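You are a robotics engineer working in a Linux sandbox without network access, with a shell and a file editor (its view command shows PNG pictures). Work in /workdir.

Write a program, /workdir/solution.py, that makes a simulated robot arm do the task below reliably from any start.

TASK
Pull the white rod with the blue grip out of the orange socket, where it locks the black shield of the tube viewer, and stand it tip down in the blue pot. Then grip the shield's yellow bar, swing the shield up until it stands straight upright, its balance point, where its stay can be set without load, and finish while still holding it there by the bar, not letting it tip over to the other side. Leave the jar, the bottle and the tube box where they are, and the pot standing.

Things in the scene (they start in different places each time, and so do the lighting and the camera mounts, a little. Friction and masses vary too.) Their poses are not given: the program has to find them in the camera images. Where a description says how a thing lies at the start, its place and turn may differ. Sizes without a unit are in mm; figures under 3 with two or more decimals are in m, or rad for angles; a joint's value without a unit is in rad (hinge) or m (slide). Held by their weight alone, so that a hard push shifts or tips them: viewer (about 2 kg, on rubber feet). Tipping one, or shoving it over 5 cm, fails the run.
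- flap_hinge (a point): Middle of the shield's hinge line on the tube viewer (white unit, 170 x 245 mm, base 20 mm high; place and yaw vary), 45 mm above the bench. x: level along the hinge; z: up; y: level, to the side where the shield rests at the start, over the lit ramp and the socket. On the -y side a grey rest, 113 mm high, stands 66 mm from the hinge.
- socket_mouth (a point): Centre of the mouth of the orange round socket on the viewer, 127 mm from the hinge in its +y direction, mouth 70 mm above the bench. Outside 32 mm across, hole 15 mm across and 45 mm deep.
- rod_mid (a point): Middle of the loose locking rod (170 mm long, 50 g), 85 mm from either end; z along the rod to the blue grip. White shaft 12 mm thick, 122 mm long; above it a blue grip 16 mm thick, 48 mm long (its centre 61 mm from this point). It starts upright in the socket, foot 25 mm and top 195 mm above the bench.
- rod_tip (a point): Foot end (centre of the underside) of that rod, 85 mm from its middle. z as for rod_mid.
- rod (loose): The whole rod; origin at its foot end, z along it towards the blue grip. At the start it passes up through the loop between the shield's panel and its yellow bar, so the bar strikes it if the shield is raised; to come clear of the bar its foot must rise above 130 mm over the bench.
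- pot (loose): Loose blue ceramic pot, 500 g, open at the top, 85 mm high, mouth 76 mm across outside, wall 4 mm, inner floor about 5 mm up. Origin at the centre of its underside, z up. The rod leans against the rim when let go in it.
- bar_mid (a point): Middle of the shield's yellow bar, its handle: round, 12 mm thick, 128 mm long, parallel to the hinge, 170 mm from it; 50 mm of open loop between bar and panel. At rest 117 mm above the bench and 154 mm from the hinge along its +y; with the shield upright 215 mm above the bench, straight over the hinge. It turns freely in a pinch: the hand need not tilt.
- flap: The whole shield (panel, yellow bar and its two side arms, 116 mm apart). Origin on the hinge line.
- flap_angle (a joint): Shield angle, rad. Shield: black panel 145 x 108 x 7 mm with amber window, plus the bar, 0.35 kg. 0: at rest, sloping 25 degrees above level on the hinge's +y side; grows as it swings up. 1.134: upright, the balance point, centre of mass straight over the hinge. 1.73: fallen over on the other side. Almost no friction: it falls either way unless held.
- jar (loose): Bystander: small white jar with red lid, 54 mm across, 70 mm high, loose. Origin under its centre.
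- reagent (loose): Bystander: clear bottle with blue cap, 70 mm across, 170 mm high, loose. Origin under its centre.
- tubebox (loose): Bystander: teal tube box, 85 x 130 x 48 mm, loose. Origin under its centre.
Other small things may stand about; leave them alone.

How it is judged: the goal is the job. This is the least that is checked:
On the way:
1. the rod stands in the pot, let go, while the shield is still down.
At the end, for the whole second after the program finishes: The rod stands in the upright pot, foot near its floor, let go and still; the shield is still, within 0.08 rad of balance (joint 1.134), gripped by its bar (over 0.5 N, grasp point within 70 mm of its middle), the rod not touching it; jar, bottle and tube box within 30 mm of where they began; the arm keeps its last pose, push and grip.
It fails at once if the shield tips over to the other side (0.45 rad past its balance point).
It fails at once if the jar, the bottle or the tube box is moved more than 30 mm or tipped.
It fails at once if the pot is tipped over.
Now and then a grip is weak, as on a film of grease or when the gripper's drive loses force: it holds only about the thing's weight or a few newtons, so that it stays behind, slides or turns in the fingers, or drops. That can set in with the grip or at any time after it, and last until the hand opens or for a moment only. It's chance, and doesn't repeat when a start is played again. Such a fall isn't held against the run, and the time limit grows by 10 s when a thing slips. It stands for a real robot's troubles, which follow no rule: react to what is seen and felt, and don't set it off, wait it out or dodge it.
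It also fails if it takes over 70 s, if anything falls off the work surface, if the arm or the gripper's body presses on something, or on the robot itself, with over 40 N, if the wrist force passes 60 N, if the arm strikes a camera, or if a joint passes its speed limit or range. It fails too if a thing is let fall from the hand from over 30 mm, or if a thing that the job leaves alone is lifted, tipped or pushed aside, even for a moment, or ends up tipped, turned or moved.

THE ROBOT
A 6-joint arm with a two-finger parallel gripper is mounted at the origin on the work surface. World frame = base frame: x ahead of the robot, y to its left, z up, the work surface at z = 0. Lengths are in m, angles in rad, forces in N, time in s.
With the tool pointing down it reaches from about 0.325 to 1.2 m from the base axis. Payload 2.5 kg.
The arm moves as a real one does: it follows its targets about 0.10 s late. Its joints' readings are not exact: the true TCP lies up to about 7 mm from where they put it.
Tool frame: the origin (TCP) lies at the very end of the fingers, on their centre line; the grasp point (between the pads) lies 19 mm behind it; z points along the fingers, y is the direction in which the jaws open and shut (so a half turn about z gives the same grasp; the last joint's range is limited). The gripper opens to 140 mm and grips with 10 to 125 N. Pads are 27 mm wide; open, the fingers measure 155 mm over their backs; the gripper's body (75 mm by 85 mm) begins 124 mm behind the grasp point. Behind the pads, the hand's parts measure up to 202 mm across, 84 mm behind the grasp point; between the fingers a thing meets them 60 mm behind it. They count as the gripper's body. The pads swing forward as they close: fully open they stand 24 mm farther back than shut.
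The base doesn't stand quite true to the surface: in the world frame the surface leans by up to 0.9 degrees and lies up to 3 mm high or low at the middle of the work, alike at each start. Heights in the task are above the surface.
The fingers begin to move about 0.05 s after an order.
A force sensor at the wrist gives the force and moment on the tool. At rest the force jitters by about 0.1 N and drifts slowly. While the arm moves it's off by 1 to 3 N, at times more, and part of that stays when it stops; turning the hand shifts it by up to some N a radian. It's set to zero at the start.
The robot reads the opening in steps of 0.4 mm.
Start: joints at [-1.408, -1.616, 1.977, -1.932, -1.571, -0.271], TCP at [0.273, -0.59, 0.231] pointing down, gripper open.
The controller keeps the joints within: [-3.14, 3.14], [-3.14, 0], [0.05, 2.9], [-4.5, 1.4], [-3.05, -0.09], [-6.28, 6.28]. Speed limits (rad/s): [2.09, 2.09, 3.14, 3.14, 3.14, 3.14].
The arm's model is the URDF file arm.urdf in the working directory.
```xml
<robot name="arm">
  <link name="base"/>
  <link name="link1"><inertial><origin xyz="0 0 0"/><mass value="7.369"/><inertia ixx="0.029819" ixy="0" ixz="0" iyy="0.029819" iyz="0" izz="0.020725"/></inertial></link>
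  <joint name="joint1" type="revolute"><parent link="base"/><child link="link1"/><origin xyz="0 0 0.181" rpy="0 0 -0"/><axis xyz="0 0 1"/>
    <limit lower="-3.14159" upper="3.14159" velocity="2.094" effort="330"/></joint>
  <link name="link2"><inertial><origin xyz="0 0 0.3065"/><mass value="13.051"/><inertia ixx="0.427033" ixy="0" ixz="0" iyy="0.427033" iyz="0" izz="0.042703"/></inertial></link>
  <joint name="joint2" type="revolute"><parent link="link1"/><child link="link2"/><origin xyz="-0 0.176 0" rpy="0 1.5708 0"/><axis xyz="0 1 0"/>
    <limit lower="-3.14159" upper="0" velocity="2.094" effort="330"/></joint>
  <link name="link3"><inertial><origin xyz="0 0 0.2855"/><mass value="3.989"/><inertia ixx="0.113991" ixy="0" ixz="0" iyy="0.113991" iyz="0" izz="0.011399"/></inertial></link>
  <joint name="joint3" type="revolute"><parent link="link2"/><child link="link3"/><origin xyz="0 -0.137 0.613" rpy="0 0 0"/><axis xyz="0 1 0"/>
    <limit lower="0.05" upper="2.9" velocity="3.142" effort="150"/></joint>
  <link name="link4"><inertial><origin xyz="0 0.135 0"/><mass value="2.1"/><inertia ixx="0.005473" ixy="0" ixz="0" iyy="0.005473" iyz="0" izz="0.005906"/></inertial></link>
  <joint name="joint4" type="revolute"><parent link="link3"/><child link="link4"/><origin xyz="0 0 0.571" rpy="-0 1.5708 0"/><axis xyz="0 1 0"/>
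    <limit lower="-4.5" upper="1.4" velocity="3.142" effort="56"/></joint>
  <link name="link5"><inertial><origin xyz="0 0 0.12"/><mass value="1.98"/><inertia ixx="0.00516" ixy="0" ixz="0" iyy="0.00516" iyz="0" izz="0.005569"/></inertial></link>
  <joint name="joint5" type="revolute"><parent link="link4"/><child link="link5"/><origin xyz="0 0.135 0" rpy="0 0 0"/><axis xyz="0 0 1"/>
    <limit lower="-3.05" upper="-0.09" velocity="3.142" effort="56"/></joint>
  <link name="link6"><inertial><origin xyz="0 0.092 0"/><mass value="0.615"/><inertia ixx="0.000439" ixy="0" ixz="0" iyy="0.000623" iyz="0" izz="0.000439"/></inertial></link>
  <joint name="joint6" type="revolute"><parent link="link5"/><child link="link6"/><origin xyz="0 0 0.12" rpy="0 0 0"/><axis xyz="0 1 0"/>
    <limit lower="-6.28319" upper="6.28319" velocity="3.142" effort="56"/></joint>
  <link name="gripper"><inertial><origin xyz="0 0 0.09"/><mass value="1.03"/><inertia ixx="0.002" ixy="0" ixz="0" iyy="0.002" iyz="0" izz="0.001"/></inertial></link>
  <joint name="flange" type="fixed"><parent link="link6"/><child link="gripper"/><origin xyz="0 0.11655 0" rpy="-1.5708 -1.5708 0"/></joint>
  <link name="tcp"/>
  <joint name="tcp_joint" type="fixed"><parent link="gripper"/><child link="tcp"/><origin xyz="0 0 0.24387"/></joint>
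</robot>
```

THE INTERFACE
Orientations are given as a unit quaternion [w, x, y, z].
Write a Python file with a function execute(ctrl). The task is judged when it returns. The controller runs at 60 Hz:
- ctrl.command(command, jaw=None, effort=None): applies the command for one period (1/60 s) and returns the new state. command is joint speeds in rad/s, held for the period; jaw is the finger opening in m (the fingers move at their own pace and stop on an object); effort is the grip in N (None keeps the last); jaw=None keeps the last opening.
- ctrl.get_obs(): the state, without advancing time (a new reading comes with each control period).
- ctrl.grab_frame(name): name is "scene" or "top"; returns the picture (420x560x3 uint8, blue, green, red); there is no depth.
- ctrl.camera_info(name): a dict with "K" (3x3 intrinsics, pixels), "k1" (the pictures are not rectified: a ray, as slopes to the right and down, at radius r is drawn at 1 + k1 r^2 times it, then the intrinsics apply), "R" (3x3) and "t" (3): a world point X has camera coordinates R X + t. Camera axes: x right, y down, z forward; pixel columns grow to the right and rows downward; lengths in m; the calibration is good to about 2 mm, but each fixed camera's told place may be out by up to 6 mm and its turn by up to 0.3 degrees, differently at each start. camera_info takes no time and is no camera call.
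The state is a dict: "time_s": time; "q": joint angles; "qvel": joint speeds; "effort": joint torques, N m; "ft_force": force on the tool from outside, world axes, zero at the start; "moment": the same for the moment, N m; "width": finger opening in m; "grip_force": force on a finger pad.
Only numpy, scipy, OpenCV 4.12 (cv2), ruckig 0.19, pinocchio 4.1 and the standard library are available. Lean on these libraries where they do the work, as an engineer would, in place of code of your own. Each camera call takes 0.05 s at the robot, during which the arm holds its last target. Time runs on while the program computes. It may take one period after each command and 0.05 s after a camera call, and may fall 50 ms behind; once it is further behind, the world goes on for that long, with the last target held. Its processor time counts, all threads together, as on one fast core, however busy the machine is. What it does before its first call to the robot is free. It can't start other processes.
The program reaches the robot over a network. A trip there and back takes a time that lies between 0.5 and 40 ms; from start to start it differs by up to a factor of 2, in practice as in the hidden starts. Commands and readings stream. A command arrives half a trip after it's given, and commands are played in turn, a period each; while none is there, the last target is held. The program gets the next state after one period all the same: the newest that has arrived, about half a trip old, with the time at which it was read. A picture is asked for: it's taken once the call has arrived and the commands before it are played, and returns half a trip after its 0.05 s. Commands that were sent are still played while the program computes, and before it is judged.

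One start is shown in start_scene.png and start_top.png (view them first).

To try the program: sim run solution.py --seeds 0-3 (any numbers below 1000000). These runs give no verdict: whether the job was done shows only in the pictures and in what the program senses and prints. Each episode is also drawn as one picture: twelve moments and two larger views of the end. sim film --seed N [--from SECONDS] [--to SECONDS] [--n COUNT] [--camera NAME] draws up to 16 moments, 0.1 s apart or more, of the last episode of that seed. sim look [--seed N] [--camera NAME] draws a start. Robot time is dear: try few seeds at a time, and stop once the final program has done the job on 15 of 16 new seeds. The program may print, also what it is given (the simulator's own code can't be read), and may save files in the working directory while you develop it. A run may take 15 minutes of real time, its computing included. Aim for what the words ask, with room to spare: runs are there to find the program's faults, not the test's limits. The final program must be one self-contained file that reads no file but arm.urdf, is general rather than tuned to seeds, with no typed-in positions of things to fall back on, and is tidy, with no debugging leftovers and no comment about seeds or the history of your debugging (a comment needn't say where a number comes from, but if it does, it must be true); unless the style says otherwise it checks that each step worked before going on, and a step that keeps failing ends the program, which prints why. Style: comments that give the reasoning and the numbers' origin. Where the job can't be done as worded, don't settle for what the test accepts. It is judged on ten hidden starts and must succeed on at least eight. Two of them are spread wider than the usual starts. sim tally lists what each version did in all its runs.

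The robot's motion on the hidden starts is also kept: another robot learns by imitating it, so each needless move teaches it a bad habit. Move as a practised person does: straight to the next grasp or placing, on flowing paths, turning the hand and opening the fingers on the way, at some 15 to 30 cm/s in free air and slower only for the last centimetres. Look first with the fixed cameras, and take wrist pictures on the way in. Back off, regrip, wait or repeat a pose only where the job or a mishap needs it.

View /workdir/start_scene.png

View /workdir/start_top.png

```bash
cd /workdir; ls -la; sim --help; sim run --help; sim look --help; sim film --help; nproc; python3 --version
```

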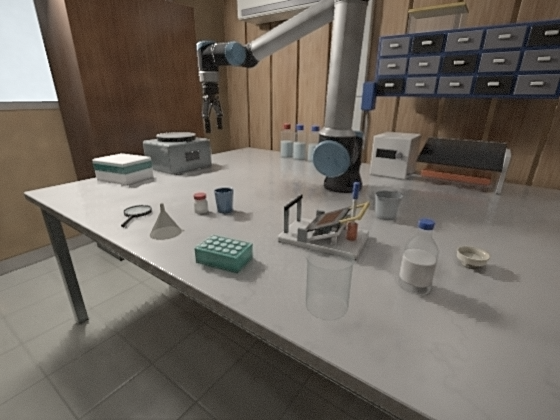

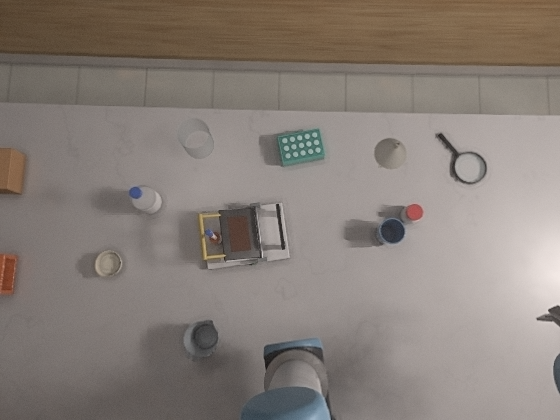

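```text
total 608
drwxr-xr-x  3 agent agent   4096 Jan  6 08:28 .
drwxr-xr-x 23 root  root    4096 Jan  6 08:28 ..
-rw-r--r--  1 agent agent   2862 Jan  1  1970 arm.urdf
drwxr-xr-x  2 agent agent   4096 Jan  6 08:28 pics
-rw-r--r--  1 agent agent 331602 Jan  1  1970 start_scene.png
-rw-r--r--  1 agent agent 274000 Jan  1  1970 start_top.png
usage: sim [-h] {run,look,film,tally} ...

positional arguments:
  {run,look,film,tally}

options:
  -h, --help            show this help message and exit
usage: sim run [-h] [--seeds SEEDS] [--film] program

positional arguments:
  program

options:
  -h, --help     show this help message and exit
  --seeds SEEDS
  --film
usage: sim look [-h] [--seed SEED] [--camera CAMERA]

options:
  -h, --help       show this help message and exit
  --seed SEED
  --camera CAMERA
usage: sim film [-h] [--seed SEED] [--from START] [--to STOP] [--n N]
                [--camera CAMERA]

options:
  -h, --help       show this help message and exit
  --seed SEED
  --from START
  --to STOP
  --n N
  --camera CAMERA
4
Python 3.13.15
```

```bash
cd /workdir; for s in 0 1 2 3; do sim look --seed $s; done; ls -la pics; python3 -c "
import cv2
a=cv2.imread('start_scene.png');b=cv2.imread('start_top.png')
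print(a.shape)
A=cv2.resize(a[165:275,260:400],None,fx=7,fy=7,interpolation=cv2.INTER_CUBIC)
B=cv2.resize(b[180:290,175:315],None,fx=7,fy=7,interpolation=cv2.INTER_CUBIC)
cv2.imwrite('/tmp/z.png',cv2.vconcat([A,B]))"
```

View /tmp/z.png

```text
picture: /workdir/pics/look_1.png
picture: /workdir/pics/look_2.png
picture: /workdir/pics/look_3.png
picture: /workdir/pics/look_4.png
total 1300
drwxr-xr-x 2 agent agent   4096 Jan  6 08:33 .
drwxr-xr-x 3 agent agent   4096 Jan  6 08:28 ..
-rw-r--r-- 1 agent agent 321499 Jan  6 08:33 look_1.png
-rw-r--r-- 1 agent agent 323615 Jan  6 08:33 look_2.png
-rw-r--r-- 1 agent agent 333089 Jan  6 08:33 look_3.png
-rw-r--r-- 1 agent agent 332012 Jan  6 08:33 look_4.png
(420, 560, 3)
```

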